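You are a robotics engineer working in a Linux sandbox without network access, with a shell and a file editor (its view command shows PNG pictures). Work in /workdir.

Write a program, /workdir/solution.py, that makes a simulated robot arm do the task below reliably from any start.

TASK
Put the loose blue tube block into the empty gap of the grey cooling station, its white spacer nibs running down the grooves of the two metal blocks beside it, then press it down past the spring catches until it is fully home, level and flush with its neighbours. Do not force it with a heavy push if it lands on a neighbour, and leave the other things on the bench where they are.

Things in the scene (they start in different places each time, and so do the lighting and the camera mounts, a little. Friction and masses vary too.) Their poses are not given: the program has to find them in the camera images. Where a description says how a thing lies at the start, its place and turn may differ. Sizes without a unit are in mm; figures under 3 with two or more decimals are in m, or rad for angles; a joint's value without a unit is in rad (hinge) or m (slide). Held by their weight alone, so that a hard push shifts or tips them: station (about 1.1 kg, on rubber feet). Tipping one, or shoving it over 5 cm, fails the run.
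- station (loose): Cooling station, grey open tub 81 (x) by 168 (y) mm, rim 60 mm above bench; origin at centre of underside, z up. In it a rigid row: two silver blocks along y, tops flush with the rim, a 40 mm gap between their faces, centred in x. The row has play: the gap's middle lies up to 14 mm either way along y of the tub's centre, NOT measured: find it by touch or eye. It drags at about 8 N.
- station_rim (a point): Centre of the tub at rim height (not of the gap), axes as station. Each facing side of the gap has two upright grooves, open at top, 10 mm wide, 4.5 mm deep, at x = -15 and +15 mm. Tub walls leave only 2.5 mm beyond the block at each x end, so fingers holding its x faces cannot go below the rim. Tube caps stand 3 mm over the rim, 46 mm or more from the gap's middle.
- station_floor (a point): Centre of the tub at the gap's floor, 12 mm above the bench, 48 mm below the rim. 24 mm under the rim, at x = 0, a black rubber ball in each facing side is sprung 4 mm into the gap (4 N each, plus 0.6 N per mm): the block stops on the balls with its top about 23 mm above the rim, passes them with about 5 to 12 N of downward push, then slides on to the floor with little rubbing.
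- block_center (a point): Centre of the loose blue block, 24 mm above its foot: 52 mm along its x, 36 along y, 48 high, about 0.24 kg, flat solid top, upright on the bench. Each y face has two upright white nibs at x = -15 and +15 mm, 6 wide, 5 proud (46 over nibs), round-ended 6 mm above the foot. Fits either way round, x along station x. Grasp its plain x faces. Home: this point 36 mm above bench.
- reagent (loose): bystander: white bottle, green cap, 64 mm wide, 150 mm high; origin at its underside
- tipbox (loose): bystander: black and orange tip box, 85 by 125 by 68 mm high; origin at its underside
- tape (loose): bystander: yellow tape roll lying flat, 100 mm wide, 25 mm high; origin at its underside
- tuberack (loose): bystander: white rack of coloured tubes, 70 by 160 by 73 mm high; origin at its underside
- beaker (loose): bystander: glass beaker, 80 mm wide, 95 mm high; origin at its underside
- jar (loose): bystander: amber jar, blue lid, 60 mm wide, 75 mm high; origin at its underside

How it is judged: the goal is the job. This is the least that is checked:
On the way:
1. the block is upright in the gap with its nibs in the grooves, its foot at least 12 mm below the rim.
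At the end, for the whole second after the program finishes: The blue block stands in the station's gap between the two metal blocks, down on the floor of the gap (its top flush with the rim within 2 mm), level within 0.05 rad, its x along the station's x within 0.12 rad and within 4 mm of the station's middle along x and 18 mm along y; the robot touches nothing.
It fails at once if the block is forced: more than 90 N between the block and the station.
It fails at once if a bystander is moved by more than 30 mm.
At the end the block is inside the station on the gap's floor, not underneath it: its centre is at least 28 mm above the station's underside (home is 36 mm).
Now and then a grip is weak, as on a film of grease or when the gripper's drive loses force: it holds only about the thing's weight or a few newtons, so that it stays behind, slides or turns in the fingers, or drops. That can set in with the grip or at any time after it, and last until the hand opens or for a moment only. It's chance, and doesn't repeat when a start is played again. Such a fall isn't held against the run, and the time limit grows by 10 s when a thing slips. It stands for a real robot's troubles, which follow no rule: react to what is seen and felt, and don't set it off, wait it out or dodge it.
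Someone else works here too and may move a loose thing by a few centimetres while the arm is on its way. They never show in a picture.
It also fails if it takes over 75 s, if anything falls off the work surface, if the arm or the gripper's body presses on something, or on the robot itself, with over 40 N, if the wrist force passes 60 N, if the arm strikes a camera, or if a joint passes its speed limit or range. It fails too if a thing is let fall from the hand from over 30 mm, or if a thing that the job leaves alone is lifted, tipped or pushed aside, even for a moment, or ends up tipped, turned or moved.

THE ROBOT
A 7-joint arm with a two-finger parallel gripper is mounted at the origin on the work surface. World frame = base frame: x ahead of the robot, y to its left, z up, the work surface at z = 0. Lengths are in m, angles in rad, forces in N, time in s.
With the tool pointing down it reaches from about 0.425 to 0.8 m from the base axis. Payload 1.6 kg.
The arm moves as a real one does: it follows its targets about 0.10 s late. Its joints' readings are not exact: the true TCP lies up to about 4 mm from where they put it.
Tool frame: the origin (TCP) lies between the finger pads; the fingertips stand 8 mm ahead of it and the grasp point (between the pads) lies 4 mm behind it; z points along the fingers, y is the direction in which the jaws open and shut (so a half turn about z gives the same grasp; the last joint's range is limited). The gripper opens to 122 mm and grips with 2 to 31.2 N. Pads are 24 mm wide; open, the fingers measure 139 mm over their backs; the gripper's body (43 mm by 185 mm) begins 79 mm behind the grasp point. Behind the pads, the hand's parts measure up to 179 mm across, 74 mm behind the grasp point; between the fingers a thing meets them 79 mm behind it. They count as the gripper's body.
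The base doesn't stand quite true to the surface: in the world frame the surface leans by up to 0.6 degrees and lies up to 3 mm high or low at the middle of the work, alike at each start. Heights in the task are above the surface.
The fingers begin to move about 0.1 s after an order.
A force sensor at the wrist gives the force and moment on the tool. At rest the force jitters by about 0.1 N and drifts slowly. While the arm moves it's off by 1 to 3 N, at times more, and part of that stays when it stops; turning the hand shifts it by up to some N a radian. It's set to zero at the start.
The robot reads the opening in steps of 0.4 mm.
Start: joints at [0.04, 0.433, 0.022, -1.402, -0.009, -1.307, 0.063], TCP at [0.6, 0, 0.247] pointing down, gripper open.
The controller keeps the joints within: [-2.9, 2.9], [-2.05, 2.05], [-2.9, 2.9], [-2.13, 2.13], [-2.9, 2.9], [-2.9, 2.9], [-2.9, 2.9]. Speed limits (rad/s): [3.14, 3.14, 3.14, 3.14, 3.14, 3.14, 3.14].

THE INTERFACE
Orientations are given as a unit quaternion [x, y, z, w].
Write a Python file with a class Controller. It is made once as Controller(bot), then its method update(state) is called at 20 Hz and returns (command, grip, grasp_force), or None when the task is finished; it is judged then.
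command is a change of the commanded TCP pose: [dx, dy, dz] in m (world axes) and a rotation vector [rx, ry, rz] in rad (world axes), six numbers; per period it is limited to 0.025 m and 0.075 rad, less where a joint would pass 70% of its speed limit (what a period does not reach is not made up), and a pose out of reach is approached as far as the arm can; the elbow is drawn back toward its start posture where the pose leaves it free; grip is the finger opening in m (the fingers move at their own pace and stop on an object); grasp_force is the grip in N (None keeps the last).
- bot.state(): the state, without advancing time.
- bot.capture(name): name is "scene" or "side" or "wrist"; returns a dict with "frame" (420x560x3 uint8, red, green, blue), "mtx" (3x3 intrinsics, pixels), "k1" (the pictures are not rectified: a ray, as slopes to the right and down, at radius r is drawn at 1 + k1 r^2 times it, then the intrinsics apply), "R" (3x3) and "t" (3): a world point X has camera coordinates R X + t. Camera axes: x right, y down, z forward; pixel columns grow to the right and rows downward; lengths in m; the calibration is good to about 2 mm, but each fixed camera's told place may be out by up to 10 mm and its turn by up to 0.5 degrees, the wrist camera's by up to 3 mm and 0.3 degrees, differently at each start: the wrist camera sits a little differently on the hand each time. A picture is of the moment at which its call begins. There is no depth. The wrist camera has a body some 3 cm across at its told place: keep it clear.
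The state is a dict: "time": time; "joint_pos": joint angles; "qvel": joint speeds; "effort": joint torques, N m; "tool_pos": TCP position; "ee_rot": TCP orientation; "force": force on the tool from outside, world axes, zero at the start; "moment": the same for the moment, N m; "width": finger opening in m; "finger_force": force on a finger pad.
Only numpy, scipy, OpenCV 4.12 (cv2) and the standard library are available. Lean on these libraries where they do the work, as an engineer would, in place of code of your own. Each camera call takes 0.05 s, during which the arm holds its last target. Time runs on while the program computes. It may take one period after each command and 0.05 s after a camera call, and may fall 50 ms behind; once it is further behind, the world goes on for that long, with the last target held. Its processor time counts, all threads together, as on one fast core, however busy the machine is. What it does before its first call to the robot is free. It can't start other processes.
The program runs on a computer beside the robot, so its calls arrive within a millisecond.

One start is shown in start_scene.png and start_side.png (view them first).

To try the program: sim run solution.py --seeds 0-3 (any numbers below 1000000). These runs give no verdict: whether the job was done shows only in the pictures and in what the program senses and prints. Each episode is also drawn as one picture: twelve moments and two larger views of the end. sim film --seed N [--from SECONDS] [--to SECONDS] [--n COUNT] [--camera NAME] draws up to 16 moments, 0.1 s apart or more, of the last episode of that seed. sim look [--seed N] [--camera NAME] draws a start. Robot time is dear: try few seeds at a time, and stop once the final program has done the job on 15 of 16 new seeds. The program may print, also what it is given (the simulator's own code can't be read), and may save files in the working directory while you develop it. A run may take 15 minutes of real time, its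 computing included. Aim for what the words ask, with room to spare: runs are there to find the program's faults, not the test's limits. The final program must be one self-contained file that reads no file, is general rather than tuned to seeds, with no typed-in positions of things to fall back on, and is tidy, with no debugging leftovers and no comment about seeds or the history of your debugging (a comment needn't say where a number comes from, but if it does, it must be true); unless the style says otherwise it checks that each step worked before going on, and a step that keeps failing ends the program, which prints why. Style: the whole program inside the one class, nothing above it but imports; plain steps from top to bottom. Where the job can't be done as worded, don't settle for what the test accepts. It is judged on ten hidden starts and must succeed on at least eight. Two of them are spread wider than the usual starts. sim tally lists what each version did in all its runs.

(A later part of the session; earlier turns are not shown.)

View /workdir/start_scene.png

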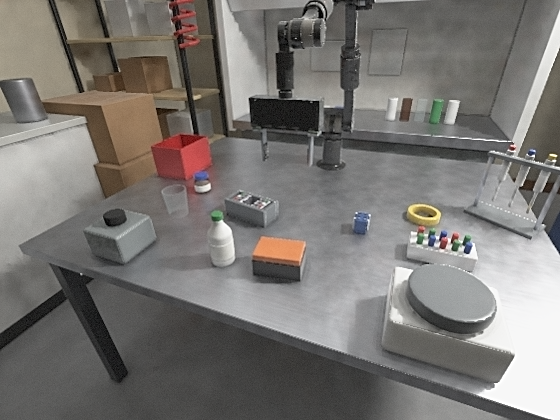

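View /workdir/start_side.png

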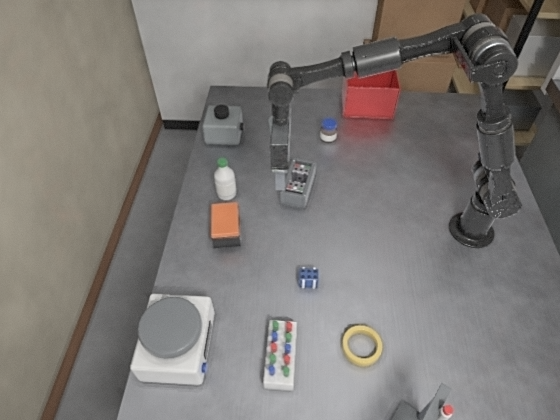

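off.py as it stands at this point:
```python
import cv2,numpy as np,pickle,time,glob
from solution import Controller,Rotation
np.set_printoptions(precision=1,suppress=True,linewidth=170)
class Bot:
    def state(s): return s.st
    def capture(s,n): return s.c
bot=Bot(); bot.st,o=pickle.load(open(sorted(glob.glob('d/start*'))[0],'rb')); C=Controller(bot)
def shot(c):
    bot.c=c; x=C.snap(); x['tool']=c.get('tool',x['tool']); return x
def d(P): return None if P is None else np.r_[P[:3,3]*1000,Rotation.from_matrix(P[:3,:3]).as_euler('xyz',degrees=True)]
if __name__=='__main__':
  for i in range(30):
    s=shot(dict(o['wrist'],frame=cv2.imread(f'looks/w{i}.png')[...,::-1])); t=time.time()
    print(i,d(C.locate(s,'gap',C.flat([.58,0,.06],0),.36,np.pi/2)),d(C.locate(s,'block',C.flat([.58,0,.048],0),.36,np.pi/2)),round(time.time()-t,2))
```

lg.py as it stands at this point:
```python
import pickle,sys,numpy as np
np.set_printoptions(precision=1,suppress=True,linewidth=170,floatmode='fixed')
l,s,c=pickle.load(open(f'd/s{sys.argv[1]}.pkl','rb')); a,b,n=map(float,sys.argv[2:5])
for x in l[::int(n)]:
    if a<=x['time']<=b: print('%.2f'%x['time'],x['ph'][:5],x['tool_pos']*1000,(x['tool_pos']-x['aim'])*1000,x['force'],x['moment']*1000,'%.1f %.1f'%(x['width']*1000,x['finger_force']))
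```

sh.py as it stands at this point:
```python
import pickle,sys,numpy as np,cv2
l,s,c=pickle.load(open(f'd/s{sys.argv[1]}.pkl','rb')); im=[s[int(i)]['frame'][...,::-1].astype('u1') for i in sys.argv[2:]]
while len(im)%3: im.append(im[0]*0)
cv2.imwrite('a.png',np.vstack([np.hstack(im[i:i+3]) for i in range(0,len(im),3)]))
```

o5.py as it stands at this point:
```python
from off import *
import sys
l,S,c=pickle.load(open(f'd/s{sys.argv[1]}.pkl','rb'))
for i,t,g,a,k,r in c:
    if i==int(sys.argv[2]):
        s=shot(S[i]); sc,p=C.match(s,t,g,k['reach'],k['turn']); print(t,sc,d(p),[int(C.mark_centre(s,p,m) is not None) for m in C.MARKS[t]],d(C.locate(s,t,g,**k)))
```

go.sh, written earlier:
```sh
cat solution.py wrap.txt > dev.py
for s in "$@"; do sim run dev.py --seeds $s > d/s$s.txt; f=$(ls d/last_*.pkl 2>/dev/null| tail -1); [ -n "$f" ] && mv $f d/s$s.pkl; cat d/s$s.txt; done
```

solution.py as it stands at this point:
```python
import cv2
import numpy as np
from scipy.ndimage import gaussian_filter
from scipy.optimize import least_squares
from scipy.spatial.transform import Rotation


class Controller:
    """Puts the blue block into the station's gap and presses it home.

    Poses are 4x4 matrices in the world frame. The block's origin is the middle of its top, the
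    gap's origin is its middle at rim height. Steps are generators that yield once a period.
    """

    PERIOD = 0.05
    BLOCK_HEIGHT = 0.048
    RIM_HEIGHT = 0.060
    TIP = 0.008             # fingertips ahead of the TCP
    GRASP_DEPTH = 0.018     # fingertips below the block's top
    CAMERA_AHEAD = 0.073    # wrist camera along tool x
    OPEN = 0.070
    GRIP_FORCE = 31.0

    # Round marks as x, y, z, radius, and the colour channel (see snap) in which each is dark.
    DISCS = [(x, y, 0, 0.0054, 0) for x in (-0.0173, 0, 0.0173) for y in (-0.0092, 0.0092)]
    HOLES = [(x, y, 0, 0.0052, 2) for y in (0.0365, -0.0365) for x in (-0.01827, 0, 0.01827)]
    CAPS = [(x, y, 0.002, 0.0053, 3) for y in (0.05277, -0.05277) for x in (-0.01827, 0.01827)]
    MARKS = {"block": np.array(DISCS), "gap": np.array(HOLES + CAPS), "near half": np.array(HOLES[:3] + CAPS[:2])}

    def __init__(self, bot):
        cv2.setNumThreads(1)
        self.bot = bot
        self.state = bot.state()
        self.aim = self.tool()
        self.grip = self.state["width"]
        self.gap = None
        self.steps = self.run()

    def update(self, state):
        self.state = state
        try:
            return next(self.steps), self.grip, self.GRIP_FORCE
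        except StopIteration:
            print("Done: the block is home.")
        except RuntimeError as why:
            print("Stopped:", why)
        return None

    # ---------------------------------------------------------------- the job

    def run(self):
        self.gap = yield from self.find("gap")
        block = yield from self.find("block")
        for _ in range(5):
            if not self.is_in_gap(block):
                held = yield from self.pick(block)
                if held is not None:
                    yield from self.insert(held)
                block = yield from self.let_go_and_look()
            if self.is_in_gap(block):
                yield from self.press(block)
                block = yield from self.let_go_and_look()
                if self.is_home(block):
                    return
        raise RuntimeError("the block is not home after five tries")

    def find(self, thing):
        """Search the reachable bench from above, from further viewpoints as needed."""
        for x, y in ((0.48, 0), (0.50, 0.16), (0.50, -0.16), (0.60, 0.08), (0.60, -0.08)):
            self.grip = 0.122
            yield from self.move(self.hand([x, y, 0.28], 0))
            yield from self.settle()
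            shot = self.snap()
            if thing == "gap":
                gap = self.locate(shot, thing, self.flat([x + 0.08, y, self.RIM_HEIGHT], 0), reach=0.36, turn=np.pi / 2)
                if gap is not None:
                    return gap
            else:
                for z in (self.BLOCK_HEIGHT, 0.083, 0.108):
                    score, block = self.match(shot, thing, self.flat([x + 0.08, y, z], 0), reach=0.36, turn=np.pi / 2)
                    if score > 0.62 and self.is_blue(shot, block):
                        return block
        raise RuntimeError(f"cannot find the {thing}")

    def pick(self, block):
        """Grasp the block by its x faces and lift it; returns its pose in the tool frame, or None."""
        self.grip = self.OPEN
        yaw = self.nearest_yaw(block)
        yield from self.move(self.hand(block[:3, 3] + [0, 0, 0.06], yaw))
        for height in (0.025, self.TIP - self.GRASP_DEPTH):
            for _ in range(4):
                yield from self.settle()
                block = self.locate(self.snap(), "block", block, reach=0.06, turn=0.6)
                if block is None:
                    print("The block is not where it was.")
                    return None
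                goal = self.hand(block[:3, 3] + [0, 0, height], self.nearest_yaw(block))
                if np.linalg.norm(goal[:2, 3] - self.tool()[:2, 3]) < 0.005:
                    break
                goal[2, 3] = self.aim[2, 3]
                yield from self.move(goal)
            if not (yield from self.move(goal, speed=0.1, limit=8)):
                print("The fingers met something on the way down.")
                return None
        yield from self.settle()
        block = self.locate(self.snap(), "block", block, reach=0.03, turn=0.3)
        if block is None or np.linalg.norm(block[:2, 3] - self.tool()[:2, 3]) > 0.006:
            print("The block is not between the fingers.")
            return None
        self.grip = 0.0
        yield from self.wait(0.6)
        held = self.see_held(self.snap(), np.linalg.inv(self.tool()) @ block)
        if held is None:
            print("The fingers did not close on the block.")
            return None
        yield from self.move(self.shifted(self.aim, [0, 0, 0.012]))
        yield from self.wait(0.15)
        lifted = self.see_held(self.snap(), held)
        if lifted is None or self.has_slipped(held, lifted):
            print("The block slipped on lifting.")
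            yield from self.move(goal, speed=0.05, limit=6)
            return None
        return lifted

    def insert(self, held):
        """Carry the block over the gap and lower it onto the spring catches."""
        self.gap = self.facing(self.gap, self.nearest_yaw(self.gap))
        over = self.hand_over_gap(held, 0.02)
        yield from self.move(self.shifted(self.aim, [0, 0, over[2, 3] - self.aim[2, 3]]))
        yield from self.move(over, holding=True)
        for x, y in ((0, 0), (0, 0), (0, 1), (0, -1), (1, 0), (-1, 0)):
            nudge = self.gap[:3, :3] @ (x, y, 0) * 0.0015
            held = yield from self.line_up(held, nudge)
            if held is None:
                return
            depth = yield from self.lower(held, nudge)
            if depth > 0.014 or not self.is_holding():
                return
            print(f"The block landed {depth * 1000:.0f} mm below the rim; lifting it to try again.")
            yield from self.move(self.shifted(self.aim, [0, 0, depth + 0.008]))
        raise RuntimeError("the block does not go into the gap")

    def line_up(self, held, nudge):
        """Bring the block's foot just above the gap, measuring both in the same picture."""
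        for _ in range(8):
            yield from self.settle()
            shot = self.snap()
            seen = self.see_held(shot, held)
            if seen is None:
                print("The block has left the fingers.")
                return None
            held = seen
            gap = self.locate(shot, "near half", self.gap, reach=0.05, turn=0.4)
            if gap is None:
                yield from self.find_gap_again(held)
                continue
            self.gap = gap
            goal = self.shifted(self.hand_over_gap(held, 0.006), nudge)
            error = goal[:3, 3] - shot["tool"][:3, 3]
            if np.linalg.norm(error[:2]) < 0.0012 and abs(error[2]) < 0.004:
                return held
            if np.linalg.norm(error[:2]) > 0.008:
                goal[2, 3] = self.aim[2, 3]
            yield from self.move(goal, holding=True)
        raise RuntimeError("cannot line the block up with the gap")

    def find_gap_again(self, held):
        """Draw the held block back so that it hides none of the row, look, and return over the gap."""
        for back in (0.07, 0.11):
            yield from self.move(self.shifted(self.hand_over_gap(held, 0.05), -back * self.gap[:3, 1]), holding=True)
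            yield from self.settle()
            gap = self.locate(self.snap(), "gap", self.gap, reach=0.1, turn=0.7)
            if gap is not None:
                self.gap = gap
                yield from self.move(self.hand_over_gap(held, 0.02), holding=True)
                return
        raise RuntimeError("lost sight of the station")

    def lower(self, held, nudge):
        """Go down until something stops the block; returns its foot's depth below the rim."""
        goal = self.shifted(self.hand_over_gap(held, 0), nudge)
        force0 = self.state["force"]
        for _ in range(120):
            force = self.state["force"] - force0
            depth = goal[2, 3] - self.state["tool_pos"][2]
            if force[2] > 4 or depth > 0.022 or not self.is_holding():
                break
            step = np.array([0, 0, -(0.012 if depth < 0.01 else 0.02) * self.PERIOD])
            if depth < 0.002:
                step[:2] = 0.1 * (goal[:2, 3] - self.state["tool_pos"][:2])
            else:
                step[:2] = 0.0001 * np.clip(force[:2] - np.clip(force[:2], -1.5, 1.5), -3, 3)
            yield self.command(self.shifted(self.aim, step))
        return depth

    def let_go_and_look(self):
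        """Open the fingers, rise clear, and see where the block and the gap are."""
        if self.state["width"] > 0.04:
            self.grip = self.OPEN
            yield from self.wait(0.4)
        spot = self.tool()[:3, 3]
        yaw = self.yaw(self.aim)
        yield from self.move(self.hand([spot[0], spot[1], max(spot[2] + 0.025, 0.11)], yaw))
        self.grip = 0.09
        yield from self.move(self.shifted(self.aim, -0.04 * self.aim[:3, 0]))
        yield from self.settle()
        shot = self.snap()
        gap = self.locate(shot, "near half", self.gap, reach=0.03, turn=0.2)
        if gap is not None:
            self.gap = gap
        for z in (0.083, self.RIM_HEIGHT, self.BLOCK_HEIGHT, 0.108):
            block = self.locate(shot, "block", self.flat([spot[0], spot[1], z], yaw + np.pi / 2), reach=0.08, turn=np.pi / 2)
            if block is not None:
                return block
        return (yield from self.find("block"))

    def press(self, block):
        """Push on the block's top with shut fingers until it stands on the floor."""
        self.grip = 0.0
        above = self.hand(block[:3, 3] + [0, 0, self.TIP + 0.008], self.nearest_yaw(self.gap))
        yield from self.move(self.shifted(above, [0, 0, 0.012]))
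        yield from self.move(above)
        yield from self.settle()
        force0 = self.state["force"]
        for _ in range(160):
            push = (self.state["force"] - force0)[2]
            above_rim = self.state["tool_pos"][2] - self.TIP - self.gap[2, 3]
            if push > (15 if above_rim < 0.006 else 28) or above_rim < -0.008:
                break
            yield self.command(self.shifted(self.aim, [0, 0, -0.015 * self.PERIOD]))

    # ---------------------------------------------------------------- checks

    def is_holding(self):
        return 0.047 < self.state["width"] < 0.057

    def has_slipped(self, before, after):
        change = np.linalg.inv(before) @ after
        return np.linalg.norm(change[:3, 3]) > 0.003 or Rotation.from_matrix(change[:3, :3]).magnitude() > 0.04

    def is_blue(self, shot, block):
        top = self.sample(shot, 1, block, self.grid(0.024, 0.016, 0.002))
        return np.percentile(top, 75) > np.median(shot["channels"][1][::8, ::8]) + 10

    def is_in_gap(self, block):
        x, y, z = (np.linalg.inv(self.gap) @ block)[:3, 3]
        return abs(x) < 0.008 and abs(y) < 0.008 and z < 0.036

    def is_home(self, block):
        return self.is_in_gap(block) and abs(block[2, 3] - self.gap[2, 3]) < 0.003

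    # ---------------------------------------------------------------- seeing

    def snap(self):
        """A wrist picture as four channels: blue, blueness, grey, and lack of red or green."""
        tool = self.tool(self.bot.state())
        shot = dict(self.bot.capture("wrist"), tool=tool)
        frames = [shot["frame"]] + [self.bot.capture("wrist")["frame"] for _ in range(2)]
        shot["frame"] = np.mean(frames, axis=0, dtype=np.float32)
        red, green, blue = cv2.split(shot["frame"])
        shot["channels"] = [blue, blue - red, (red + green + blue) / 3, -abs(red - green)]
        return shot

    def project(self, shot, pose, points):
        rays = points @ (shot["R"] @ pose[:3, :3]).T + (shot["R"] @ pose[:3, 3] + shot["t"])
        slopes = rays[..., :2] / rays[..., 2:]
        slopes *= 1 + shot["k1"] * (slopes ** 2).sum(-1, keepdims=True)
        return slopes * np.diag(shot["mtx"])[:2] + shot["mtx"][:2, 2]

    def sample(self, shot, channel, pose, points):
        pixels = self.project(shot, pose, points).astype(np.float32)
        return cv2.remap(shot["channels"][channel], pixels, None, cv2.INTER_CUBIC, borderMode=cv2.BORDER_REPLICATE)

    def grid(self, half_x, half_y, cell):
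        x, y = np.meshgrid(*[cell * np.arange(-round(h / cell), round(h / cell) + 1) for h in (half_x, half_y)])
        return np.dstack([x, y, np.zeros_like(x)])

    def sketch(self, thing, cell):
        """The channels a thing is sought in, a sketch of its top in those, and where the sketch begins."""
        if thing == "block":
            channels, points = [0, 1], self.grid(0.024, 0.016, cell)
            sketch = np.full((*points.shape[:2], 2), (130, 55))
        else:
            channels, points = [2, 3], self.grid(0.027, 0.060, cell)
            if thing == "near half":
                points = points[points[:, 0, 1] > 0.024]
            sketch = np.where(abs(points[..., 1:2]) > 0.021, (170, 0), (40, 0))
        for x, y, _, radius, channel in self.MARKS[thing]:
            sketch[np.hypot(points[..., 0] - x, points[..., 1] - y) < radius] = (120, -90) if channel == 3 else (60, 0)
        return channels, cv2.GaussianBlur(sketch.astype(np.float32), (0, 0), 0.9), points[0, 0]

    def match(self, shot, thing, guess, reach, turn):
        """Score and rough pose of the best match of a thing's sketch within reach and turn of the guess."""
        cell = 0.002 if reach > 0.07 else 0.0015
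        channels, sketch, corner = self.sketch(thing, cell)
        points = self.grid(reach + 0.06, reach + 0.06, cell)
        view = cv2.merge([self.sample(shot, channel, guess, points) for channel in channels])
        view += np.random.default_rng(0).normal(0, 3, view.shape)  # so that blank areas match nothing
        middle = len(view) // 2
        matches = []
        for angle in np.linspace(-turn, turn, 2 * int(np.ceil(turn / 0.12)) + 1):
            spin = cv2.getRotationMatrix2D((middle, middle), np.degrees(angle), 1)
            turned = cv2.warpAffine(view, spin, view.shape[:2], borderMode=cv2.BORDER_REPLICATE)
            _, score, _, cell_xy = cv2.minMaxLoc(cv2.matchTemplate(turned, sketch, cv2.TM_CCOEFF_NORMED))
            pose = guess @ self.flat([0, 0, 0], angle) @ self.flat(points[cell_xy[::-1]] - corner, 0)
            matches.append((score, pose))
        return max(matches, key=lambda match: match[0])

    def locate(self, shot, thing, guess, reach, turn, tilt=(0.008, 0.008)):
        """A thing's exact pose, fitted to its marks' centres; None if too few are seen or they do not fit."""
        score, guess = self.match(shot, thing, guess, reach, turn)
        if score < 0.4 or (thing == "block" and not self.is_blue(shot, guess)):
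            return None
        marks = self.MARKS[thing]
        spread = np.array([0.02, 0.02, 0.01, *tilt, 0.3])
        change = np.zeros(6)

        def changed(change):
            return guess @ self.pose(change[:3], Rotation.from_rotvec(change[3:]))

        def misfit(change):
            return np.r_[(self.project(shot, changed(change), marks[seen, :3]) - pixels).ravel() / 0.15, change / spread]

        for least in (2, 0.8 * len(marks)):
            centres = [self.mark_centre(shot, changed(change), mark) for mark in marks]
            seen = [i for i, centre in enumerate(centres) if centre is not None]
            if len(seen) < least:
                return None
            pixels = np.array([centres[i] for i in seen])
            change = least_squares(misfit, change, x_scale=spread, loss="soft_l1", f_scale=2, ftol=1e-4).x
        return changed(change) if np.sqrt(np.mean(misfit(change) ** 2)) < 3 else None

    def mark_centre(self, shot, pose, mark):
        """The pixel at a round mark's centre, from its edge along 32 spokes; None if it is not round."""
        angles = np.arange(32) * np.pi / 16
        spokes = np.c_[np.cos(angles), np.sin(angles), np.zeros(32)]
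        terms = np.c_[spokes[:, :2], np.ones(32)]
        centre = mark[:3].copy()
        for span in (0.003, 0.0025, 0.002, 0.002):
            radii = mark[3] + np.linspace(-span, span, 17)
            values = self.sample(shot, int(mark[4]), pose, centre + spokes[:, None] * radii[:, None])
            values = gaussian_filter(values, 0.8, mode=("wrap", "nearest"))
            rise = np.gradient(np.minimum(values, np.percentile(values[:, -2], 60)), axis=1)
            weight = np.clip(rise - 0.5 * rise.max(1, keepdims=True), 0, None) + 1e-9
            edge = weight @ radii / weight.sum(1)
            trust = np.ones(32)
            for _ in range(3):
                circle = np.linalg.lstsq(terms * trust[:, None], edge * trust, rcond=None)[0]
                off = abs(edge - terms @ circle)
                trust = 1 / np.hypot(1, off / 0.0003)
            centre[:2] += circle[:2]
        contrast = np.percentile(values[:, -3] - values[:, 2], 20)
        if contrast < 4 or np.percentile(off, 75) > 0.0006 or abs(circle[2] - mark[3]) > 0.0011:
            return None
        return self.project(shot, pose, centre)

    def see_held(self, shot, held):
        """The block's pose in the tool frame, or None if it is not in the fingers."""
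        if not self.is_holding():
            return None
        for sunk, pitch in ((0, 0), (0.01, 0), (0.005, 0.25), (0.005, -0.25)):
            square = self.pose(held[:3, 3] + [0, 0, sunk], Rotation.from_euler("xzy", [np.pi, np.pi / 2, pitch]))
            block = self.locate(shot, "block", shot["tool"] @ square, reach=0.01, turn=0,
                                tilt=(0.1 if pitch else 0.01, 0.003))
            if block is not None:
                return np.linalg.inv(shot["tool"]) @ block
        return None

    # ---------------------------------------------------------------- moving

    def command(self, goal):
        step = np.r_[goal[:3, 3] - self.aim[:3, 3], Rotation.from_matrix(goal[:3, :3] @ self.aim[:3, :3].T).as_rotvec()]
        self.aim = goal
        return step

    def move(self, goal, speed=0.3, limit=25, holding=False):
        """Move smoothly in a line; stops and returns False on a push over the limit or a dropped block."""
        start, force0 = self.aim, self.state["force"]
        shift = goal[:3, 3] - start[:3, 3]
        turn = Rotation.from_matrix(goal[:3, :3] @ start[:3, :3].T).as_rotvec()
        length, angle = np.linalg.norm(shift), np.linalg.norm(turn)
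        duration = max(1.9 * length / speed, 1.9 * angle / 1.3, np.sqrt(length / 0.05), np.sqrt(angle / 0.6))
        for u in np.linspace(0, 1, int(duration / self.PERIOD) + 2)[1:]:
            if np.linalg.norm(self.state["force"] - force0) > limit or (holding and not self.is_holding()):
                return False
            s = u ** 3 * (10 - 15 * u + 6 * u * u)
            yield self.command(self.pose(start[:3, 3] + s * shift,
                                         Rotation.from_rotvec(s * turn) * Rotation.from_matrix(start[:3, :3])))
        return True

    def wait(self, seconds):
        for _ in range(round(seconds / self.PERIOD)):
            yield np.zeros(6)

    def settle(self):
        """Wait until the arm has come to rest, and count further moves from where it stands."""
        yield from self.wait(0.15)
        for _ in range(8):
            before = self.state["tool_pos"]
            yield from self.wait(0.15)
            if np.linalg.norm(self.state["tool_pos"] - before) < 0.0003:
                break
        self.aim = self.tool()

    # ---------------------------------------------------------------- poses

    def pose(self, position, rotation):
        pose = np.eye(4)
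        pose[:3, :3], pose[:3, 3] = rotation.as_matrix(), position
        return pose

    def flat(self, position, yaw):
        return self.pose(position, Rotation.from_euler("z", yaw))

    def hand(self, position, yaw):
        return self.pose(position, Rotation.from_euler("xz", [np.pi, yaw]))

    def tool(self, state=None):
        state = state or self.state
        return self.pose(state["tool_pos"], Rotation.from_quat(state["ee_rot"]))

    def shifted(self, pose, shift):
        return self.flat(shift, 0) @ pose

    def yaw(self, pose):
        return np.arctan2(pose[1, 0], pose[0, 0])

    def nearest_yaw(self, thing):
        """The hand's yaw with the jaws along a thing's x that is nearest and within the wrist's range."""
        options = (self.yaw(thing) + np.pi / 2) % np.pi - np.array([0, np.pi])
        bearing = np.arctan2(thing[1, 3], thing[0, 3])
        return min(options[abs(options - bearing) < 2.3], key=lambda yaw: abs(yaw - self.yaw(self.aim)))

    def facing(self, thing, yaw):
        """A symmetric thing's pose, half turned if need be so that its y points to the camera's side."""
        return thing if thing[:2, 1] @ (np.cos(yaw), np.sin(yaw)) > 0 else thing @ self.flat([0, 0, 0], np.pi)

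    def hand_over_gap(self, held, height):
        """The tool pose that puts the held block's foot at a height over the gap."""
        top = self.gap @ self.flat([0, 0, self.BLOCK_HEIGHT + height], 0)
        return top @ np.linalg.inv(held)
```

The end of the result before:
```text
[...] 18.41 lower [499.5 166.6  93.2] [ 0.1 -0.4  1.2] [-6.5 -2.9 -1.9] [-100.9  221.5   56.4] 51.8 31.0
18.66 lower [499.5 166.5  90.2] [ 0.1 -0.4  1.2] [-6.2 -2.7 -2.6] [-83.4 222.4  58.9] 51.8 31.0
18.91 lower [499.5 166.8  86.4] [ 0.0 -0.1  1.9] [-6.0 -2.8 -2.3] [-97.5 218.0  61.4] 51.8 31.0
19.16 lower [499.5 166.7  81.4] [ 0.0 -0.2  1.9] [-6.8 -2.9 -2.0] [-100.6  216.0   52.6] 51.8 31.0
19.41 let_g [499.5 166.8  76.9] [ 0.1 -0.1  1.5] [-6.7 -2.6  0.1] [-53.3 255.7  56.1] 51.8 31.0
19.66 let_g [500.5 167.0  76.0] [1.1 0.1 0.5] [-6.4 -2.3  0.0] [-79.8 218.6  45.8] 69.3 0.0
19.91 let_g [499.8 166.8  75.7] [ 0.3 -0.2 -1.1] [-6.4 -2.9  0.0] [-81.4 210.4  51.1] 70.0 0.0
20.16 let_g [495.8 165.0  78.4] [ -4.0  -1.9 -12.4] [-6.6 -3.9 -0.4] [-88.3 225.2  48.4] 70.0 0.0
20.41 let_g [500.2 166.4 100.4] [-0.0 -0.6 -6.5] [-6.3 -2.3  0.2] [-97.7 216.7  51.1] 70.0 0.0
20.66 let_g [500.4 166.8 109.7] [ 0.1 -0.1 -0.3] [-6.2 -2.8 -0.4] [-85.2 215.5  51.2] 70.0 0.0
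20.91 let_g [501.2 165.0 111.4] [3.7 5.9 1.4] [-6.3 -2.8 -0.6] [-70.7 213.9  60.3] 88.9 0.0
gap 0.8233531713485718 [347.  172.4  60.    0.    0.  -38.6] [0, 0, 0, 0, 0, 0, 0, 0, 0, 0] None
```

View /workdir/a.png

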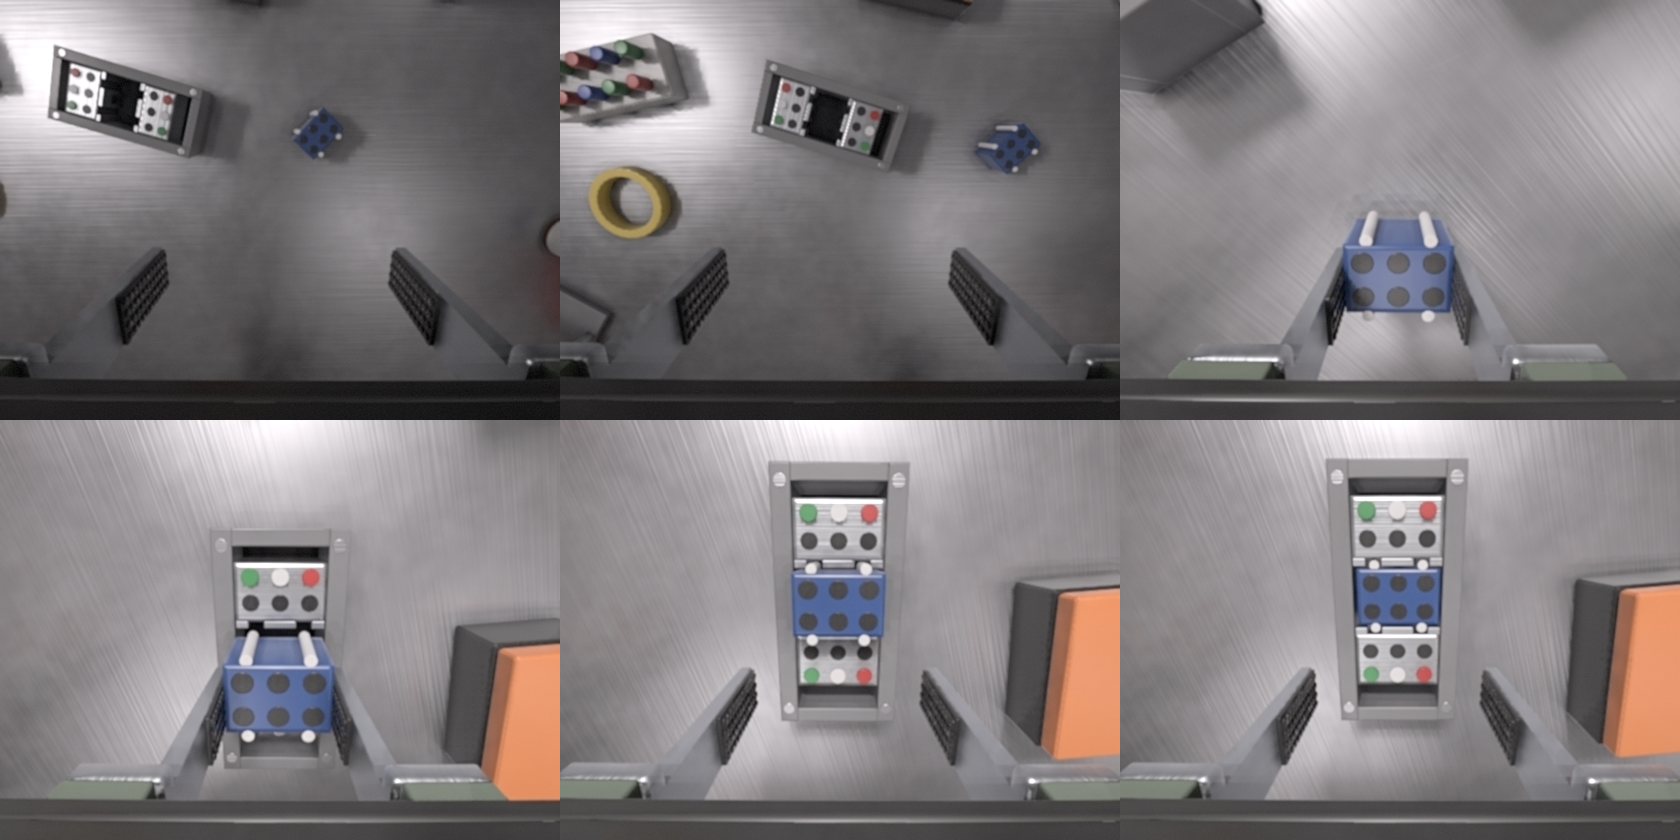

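```bash
cd /workdir; cat > o6.py <<'E'
from off import *
S=[shot(dict(o['wrist'],frame=cv2.imread(f'looks/w{i}.png')[...,::-1])) for i in (1,2,3,4,5,6,7,8,10,11,16,17,22,23,25,27,28)]
T=[C.locate(s,'gap',C.flat([.58,0,.06],0),.36,np.pi/2) for s in S]
for k in (0,1,2,11):
    l,sh,c=pickle.load(open(f'd/s{k}.pkl','rb')); S.append(shot(sh[0])); T.append([x[5] for x in c if x[5] is not None][0])
def run(gap,w,cap):
    cell=.002; P=C.grid(.027,.06,cell); sk=np.where(abs(P[...,1:2])>.021,(170,0),(gap,0)).astype('f4')
    for x,y,_,r,ch in C.MARKS['gap']: sk[np.hypot(P[...,0]-x,P[...,1]-y)<r]=cap if ch==3 else (60,0)
    sk=cv2.GaussianBlur(sk,(0,0),.9); pts=C.grid(.42,.42,cell); g=C.flat([.56,0,.06],0); R=[]
    for s_,t in zip(S,T):
        if t is None: continue
        v=cv2.merge([C.sample(s_,c,g,pts)*(w if c==3 else 1) for c in (2,3)]); v=v+np.random.default_rng(0).normal(0,3,v.shape).astype('f4'); m=len(v)//2; good=bad=0
        for a in np.linspace(-np.pi/2,np.pi/2,29):
            ww=cv2.warpAffine(v,cv2.getRotationMatrix2D((m,m),np.degrees(a),1),v.shape[:2],borderMode=1)
            _,s,_,xy=cv2.minMaxLoc(cv2.matchTemplate(ww,sk,cv2.TM_CCOEFF_NORMED)); p=g@C.flat([0,0,0],a)@C.flat(pts[xy[::-1]]-P[0,0],0)
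            e=np.hypot(*(p[:2,3]-t[:2,3]))
            if e<.007: good=max(good,s)
            elif e>.012: bad=max(bad,s)
        R.append((good,bad))
    R=np.array(R); print(gap,w,cap,len(R),'min good %.2f max bad %.2f min margin %.2f'%(R[:,0].min(),R[:,1].max(),(R[:,0]-R[:,1]).min()))
run(40,1,(120,-90));run(100,1,(120,-90));run(100,2.5,(120,-200));run(70,2.5,(120,-200));run(70,4,(120,-300))
E
python3 o6.py
```

```text
40 1 (120, -90) 14 min good 0.78 max bad 0.83 min margin -0.04
100 1 (120, -90) 14 min good 0.65 max bad 0.63 min margin 0.04
100 2.5 (120, -200) 14 min good 0.56 max bad 0.53 min margin 0.08
70 2.5 (120, -200) 14 min good 0.67 max bad 0.64 min margin 0.03
70 4 (120, -300) 14 min good 0.62 max bad 0.58 min margin 0.09
```

```bash
cd /workdir; python3 - <<'E'
s=open('o6.py').read()
s=s.replace("def run(gap,w,cap):","def run(gap,w,cap,hp):").replace("sk=cv2.GaussianBlur(sk,(0,0),.9);","sk=cv2.GaussianBlur(sk,(0,0),.9); sk=sk-cv2.GaussianBlur(sk,(0,0),hp);").replace("v=v+np.random","v=v-cv2.GaussianBlur(v,(0,0),hp)+np.random")
s=s[:s.index("run(40,1,")]+"run(40,1,(120,-90),3);run(40,2,(120,-160),3);run(70,2,(120,-160),3);run(40,2,(120,-160),2);run(70,2,(120,-160),5)"
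s=s.replace("def run","T=[t if t is not None else C.locate(s,'gap',C.flat(p,0),.05,.5) for t,s,p in zip(T,S,[[x/1000,y/1000,.06] for x,y in [(580,-156),(581,177),(548,-139),(610,230),(455,-85),(609,32),(492,-47),(605,255),(602,236),(591,154),(554,-223),(590,131),(537,-123),(578,81),(578,2),(599,-174),(671,239),(498,172),(582,-156),(582,174),(593,153)]])]\ndef run")
open('o6.py','w').write(s)
E
python3 o6.py
```

```text
40 1 (120, -90) 21 min good 0.50 max bad 0.45 min margin 0.12
40 2 (120, -160) 21 min good 0.47 max bad 0.40 min margin 0.14
70 2 (120, -160) 21 min good 0.45 max bad 0.40 min margin 0.18
40 2 (120, -160) 21 min good 0.41 max bad 0.37 min margin 0.15
70 2 (120, -160) 21 min good 0.49 max bad 0.38 min margin 0.18
```

```bash
cd /workdir; python3 - <<'E'
s=open('solution.py').read()
def rep(a,b):
    global s
    assert a in s,a
    s=s.replace(a,b)
rep("-abs(red - green)","-2 * abs(red - green)")
rep("(120, -90)","(120, -160)");rep("(170, 0), (40, 0)","(170, 0), (70, 0)")
rep("        view += np.random",'''        if thing != "block":  # match the marks, not just any dark band between light ones
            view, sketch = (image - cv2.GaussianBlur(image, (0, 0), 0.01 / cell) for image in (view, sketch))
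        view += np.random''')
rep("score < 0.4 or","score < 0.3 or")
open('solution.py','w').write(s)
E
python3 off.py | cut -c1-50 | grep -vc '^[0-9]* None'; bash go.sh 6 15 22 28 12 9 > d/out.txt; grep -vE '^ +[0-9.]+ #|drawn|^1 run|printed' d/out.txt | tr -s ' ' | awk '/^seed/{printf "\n"} {printf "%s |",$0}'; echo; grep -B2 Done d/out.txt;  grep None d/out.txt | grep '#'
```

```text
21

seed 6: ran (33.57 s, 1.07 s of it while the program computed) | peaks (forces smoothed over 0.04 s; joint_speed as a share of its limit): {'wrist_N': 17.51, 'joint_speed': 0.23} | 0.0 FIND | 1.9 FIND | 3.6 PICK | 11.1 INSERT | 14.6 LINE_UP | 19.4 LOWER | -> 0.022123734141905688 [-4.8 -1. -0.8] [609.7 31.1 78.6] | 21.6 LET_GO_AND_LOOK | 24.4 PRESS | -> None [-4.4 -1.5 16.5] [608.6 30. 72.5] | 29.6 LET_GO_AND_LOOK | Done: the block is home. |
seed 15: ran (32.75 s, 1.05 s of it while the program computed) | peaks (forces smoothed over 0.04 s; joint_speed as a share of its limit): {'wrist_N': 18.19, 'joint_speed': 0.18} | 0.0 FIND | 1.9 FIND | 3.6 PICK | 11.6 INSERT | 16.1 LINE_UP | 18.3 LOWER | -> 0.020523403445041694 [-2.4 1.3 1.7] [532.5 176.1 79.2] | 20.5 LET_GO_AND_LOOK | 23.7 PRESS | -> None [-4.8 -1.2 16.3] [530.7 177.6 73. ] | 28.4 LET_GO_AND_LOOK | Done: the block is home. |
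seed 22: ran (32.35 s, 1.25 s of it while the program computed) | peaks (forces smoothed over 0.04 s; joint_speed as a share of its limit): {'wrist_N': 17.5, 'joint_speed': 0.37} | 0.0 FIND | 1.9 FIND | 3.7 PICK | 12.6 INSERT | 15.6 LINE_UP | 18.5 LOWER | -> 0.022359345567583067 [ 2.1 0.1 -2.1] [ 540.8 -124.7 74.7] | 20.7 LET_GO_AND_LOOK | 23.5 PRESS | -> None [-0.1 0.6 15.3] [ 539.9 -123.5 72. ] | 28.0 LET_GO_AND_LOOK | Done: the block is home. |
seed 28: ran (36.07 s, 1.67 s of it while the program computed) | peaks (forces smoothed over 0.04 s; joint_speed as a share of its limit): {'wrist_N': 18.45, 'joint_speed': 0.35} | 0.0 FIND | 4.9 FIND | 7.9 PICK | 15.2 INSERT | 19.4 LINE_UP | 21.9 LOWER | -> 0.02004606592464689 [-0.2 3.8 1.5] [667.6 233.7 76.5] | 24.1 LET_GO_AND_LOOK | 27.1 PRESS | -> None [-5.5 -2.6 15.8] [670.5 236.6 73.6] | 31.7 LET_GO_AND_LOOK | Done: the block is home. |
seed 12: ran (32.74 s, 1.09 s of it while the program computed) | peaks (forces smoothed over 0.04 s; joint_speed as a share of its limit): {'wrist_N': 18.07, 'joint_speed': 0.34} | 0.0 FIND | 1.9 FIND | 3.4 PICK | 12.5 INSERT | 16.9 LINE_UP | 18.4 LOWER | -> 0.022082979097726593 [ 0.5 -0.1 0.6] [ 459.4 -252.3 77.1] | 20.7 LET_GO_AND_LOOK | 23.9 PRESS | -> None [-0.4 0.3 15.6] [ 458.7 -250.9 71.7] | 28.6 LET_GO_AND_LOOK | Done: the block is home. |
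seed 9: ran (60.7 s, 6.15 s of it while the program computed) | peaks (forces smoothed over 0.04 s; joint_speed as a share of its limit): {'wrist_N': 19.8, 'joint_speed': 0.16}; upsets: ['block was moved 22 mm at 22.8 s'] | 0.0 FIND | 1.9 FIND | 20.5 PICK | 30.4 INSERT | 31.7 LINE_UP | The block has left the fingers. | 32.0 LET_GO_AND_LOOK | 34.1 PICK | 39.9 INSERT | 44.0 LINE_UP | 47.0 LOWER | -> 0.022133339738724417 [-2.8 -2. 0.4] [ 473.5 -157.1 75.4] | 49.2 LET_GO_AND_LOOK | 52.3 PRESS | -> None [-4.6 0.4 16.3] [ 473.1 -158.2 71.8] | 56.9 LET_GO_AND_LOOK | Done: the block is home. |
    32.0 #12 near half ([610.9, 31.4, 63.4], [-0.2, -0.3, -5.0]) tcp [605.   -9.5 110.2]
    32.0 #12 block ([608.9, 31.0, 62.5], [-0.2, -0.0, 175.0]) tcp [605.   -9.5 110.2]
    Done: the block is home.
--
    31.2 #10 near half ([530.1, 178.5, 62.9], [0.2, 0.2, -18.4]) tcp [517.8 140.3 109.9]
    31.2 #10 block ([529.9, 178.5, 62.5], [-0.1, 0.1, 161.6]) tcp [517.8 140.3 109.9]
    Done: the block is home.
--
    30.8 #11 near half ([540.1, -123.5, 59.7], [-0.1, 0.1, 6.2]) tcp [ 544.5 -163.3  110. ]
    30.8 #11 block ([539.7, -123.5, 58.7], [-0.1, 0.1, -173.9]) tcp [ 544.5 -163.3  110. ]
    Done: the block is home.
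--
    34.5 #11 near half ([667.5, 236.0, 61.0], [0.2, 0.2, -18.9]) tcp [656.8 200.5 110.1]
    34.5 #11 block ([668.9, 235.9, 59.9], [-0.3, -0.0, 161.1]) tcp [656.8 200.5 110.1]
    Done: the block is home.
--
    31.2 #10 near half ([458.2, -251.3, 61.8], [-0.2, 0.1, -13.1]) tcp [ 450.1 -289.4  110. ]
    31.2 #10 block ([458.9, -251.0, 61.6], [-0.1, -0.1, 167.0]) tcp [ 450.1 -289.4  110. ]
    Done: the block is home.
--
    59.1 #22 near half ([473.5, -157.8, 61.1], [0.3, 0.1, -168.9]) tcp [ 465.7 -117.7  110.4]
    59.1 #22 block ([473.0, -158.3, 61.1], [-0.1, 0.0, 11.2]) tcp [ 465.7 -117.7  110.4]
    Done: the block is home.
    1.9 #0 gap None tcp [482.1  -6.1 283.3]
    34.1 #13 near half None tcp [406.2 242.1 141.2]
```

```bash
cd /workdir; cat d/s9.txt; python3 lg.py 9 29 33 2; python3 sh.py 9 1 2 3 4 5 6 10 11 12 13 14 15; head -12 d/s28.txt; python3 o5.py 28 0
```

View /workdir/a.png

```text
seed 9: ran (60.7 s, 6.15 s of it while the program computed)
  peaks (forces smoothed over 0.04 s; joint_speed as a share of its limit): {'wrist_N': 19.8, 'joint_speed': 0.16}; upsets: ['block was moved 22 mm at 22.8 s']
  printed:
    0.0 FIND
    1.9 #0 gap ([473.3, -161.8, 59.2], [-0.0, -0.2, 11.1]) tcp [482.1  -6.1 283.3]
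    1.9 FIND
    20.5 PICK
    25.1 #6 block ([445.9, 242.4, 49.4], [0.5, 0.1, -89.3]) tcp [465.6 256.  108. ]
    26.2 #7 block ([446.3, 242.6, 49.3], [0.7, -0.1, -89.3]) tcp [445.8 242.3 108.1]
    27.5 #8 block ([446.0, 242.8, 49.7], [0.7, 0.1, -89.3]) tcp [446.4 242.7  74.3]
    28.8 #9 block ([446.2, 243.0, 51.0], [0.9, -0.1, -89.1]) tcp [446.1 242.9  39.8]
    29.6 #10 block ([446.1, 242.3, 50.6], [0.3, 0.0, -89.3]) tcp [446.1 243.   39.6]
    30.4 #11 block ([446.4, 242.2, 61.1], [0.3, -0.0, -89.4]) tcp [446.2 242.9  50. ]
    30.4 INSERT
    31.7 LINE_UP
    The block has left the fingers.
    32.0 LET_GO_AND_LOOK
    34.1 #13 near half None tcp [406.2 242.1 141.2]
    34.1 #13 block ([446.0, 241.3, 48.8], [-0.1, -0.0, 90.7]) tcp [406.2 242.1 141.2]
    34.1 PICK
    35.7 #14 block ([444.9, 241.5, 48.9], [-0.5, -0.1, 90.7]) tcp [446.6 240.9 108.7]
    37.0 #15 block ([444.9, 241.6, 49.9], [-0.5, -0.1, 90.6]) tcp [444.3 242.5  74. ]
    38.3 #16 block ([444.6, 241.8, 50.3], [-0.1, 0.2, 90.9]) tcp [445.  241.4  39.9]
    39.1 #17 block ([445.2, 240.9, 51.4], [0.6, 0.0, -89.5]) tcp [445.3 241.6  39.9]
    39.9 #18 block ([444.3, 239.5, 61.2], [0.5, -0.0, -89.8]) tcp [444.3 240.2  49.7]
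    39.9 INSERT
    44.0 LINE_UP
    44.9 #19 block ([473.2, -161.9, 126.9], [-0.0, 0.1, -168.9]) tcp [ 473.8 -161.8  115.8]
    44.9 #19 near half ([473.3, -157.1, 60.7], [0.2, 0.2, -168.8]) tcp [ 473.8 -161.8  115.8]
    47.0 #20 block ([472.9, -157.1, 114.1], [0.4, 0.1, -168.8]) tcp [ 473.4 -156.9  102.8]
    47.0 #20 near half ([473.3, -157.2, 60.9], [0.2, 0.1, -168.9]) tcp [ 473.4 -156.9  102.8]
    47.0 LOWER
       -> 0.022133339738724417 [-2.8 -2.   0.4] [ 473.5 -157.1   75.4]
    49.2 LET_GO_AND_LOOK
    52.3 #21 near half ([473.5, -157.8, 61.2], [0.2, 0.1, -168.9]) tcp [ 465.5 -117.5  110.8]
    52.3 #21 block ([472.9, -158.0, 86.0], [0.1, 0.1, 11.2]) tcp [ 465.5 -117.5  110.8]
    52.3 PRESS
       -> None [-4.6  0.4 16.3] [ 473.1 -158.2   71.8]
    56.9 LET_GO_AND_LOOK
    59.1 #22 near half ([473.5, -157.8, 61.1], [0.3, 0.1, -168.9]) tcp [ 465.7 -117.7  110.4]
    59.1 #22 block ([473.0, -158.3, 61.1], [-0.1, 0.0, 11.2]) tcp [ 465.7 -117.7  110.4]
    Done: the block is home.
seed 9 drawn, picture: /workdir/pics/film_15_9.png
1 run
29.01 pick [446.1 242.8  39.7] [-0.1 -0.0 -0.1] [-0.2 -0.0 -0.3] [ 3.4  0.8 10.1] 70.0 0.0
29.11 pick [446.0 242.8  39.6] [-0.1 -0.1 -0.1] [ 0.1  0.1 -0.2] [ 6.8 -0.5 -2.3] 65.7 0.0
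29.21 pick [446.1 243.0  39.6] [-0.0  0.2 -0.2] [ 0.0 -0.3 -0.6] [-14.2 -13.2   1.4] 51.8 31.0
29.31 pick [446.1 243.0  39.6] [-0.0  0.2 -0.2] [-0.2  0.0  0.1] [69.5 13.1  4.2] 51.8 31.0
29.41 pick [446.1 243.0  39.6] [-0.0  0.2 -0.2] [-0.1  0.2  0.2] [90.0 19.2  4.5] 51.8 31.0
29.51 pick [446.1 243.0  39.6] [-0.0  0.2 -0.2] [-0.2  0.1  0.4] [101.3  37.5   6.4] 51.8 31.0
29.76 pick [446.1 243.0  39.6] [-0.0  0.2 -0.3] [-0.4  0.2  1.1] [134.0  56.2   3.3] 51.8 31.0
29.86 pick [446.1 243.0  39.6] [-0.0  0.1 -2.1] [-0.2  0.3  0.5] [170.0 -10.0  -5.1] 51.8 31.0
29.96 pick [444.9 242.0  39.7] [-1.3 -0.8 -6.1] [ 0.1  0.9 -0.2] [127.7 -73.8  10.7] 51.8 31.0
30.06 pick [442.8 240.6  40.3] [-3.3 -2.3 -9.5] [-0.2  0.8 -3.1] [-7.4 13.8  0.4] 51.8 31.0
30.16 pick [441.6 240.0  44.5] [-4.5 -2.9 -7.1] [-0.5  0.1 -2.3] [-34.4  88.9  -9.6] 51.8 31.0
30.26 pick [444.6 241.6  48.2] [-1.6 -1.2 -3.6] [ 0.6  0.1 -2.2] [18.6 -5.7  5.1] 51.8 31.0
30.36 pick [446.2 242.9  50.0] [ 0.1  0.1 -1.8] [ 0.6  0.1 -3.2] [ 44.6 -37.6   3.3] 51.8 31.0
30.61 inser [445.8 242.7  51.3] [-0.3 -0.2 -0.9] [ 0.1 -0.2 -2.7] [24.7 -6.9  6.8] 51.8 31.0
30.71 inser [445.9 242.8  52.1] [-0.2 -0.1 -2.2] [ 0.2 -0.0 -2.9] [22.7 -0.2  8.2] 51.8 31.0
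30.81 inser [446.0 242.8  54.8] [-0.1 -0.0 -4.4] [ 0.2 -0.0 -1.6] [14.2  2.5 -0.5] 51.8 17.3
30.91 inser [445.8 242.9  60.7] [-0.3  0.0 -6.0] [-0.4  3.3  6.9] [-78.6  70.5   5.6] 46.4 5.5
31.01 inser [447.8 243.8  68.9] [ 1.6  1.0 -7.3] [ 0.3  0.1 -0.1] [ 25.7 -14.5  -9.4] 10.0 0.0
31.11 inser [445.8 242.7  77.8] [-0.3 -0.2 -8.7] [ 0.3 -0.4  0.4] [12.5 11.1 -4.6] 1.1 0.0
31.21 inser [445.4 242.5  87.9] [-0.7 -0.4 -8.7] [-0.4  0.5 -0.2] [-0.0  1.0 -4.4] 0.4 0.0
31.31 inser [445.8 242.7  97.7] [-0.3 -0.2 -7.5] [-0.4  0.1 -0.8] [14.1  3.5 11.5] 0.4 0.0
31.41 inser [446.0 242.8 106.0] [-0.2 -0.1 -5.5] [-1.4  0.0  0.3] [ 9.4 -5.7 -3.4] 0.4 0.0
31.51 inser [446.0 242.9 111.8] [-0.1  0.0 -3.1] [-0.6 -0.3  0.1] [4.8 3.9 0.4] 0.4 0.0
31.61 inser [446.1 242.9 114.9] [-0.1 -0.0 -1.1] [ 0.3  0.6 -0.5] [11.6  0.9  5.8] 0.4 0.0
31.71 line_ [446.0 242.8 115.8] [-0.1 -0.1 -0.3] [-0.3 -0.0 -0.3] [18.3 -1.4 -7.9] 0.4 0.0
31.81 line_ [445.9 242.8 115.8] [-0.2 -0.1 -0.3] [-0.2  0.1 -0.2] [7.5 0.2 7.6] 0.4 0.0
31.91 line_ [446.0 242.8 115.9] [-0.2 -0.1 -0.2] [-0.2 -0.1 -0.3] [9.7 0.1 1.1] 0.4 0.0
32.16 let_g [446.1 242.8 115.9] [ 0.1  0.0 -0.0] [-0.2  0.0 -0.5] [19.8  2.9  2.2] 0.4 0.0
32.26 let_g [446.1 242.8 116.1] [ 0.1  0.1 -1.3] [-0.2  0.0 -0.6] [ 3.8 -7.1 -1.6] 0.4 0.0
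32.36 let_g [446.0 242.8 117.7] [-0.0  0.0 -3.5] [-0.2  0.3 -0.9] [4.2 4.5 1.3] 0.4 0.0
32.46 let_g [446.0 242.9 121.7] [-0.0  0.1 -5.1] [-0.5 -0.1 -0.3] [10.4 -9.6 -2.2] 0.4 0.0
32.56 let_g [446.1 242.9 127.6] [ 0.1  0.1 -5.4] [-0.8  0.4  0.1] [ 9.9  6.4 -2.8] 0.4 0.0
32.66 let_g [446.3 243.0 133.7] [ 0.3  0.2 -4.2] [-0.1 -0.2 -0.5] [14.2 -7.8  7.3] 0.4 0.0
32.76 let_g [446.4 243.0 138.4] [ 0.4  0.2 -2.0] [ 0.3 -0.4 -0.6] [11.3 -1.9  6.5] 0.4 0.0
32.86 let_g [446.3 243.0 140.7] [ 0.3  0.2 -0.2] [0.7 0.0 0.1] [11.8  2.0 -4.1] 0.4 0.0
32.96 let_g [446.1 242.9 141.0] [0.6 0.1 0.1] [-0.0 -0.4 -0.1] [13.8 -2.8  0.2] 0.4 0.0
seed 28: ran (36.07 s, 1.67 s of it while the program computed)
  peaks (forces smoothed over 0.04 s; joint_speed as a share of its limit): {'wrist_N': 18.45, 'joint_speed': 0.35}
  printed:
    0.0 FIND
    1.9 #0 gap None tcp [482.1  -6.1 283.3]
    4.9 #1 gap ([672.7, 236.6, 59.4], [0.1, 0.0, -18.9]) tcp [500.2 160.1 280.1]
    4.9 FIND
    7.9 PICK
    11.0 #3 block ([572.6, -130.6, 45.6], [-0.2, 0.1, 86.0]) tcp [ 575.9 -132.2  108. ]
    12.4 #4 block ([572.7, -130.6, 46.6], [-0.6, 0.1, 86.0]) tcp [ 572.2 -131.    70.4]
    13.7 #5 block ([572.7, -130.4, 47.4], [-0.9, -0.1, 86.0]) tcp [ 572.7 -130.6   36.6]
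    14.4 #6 block ([572.9, -129.0, 47.6], [0.8, -0.1, -94.3]) tcp [ 572.5 -131.1   36.6]
gap 0.6850453019142151 [673.  238.   60.    0.    0.  -19.3] [1, 1, 0, 1, 1, 1, 0, 0, 1, 1] None
```

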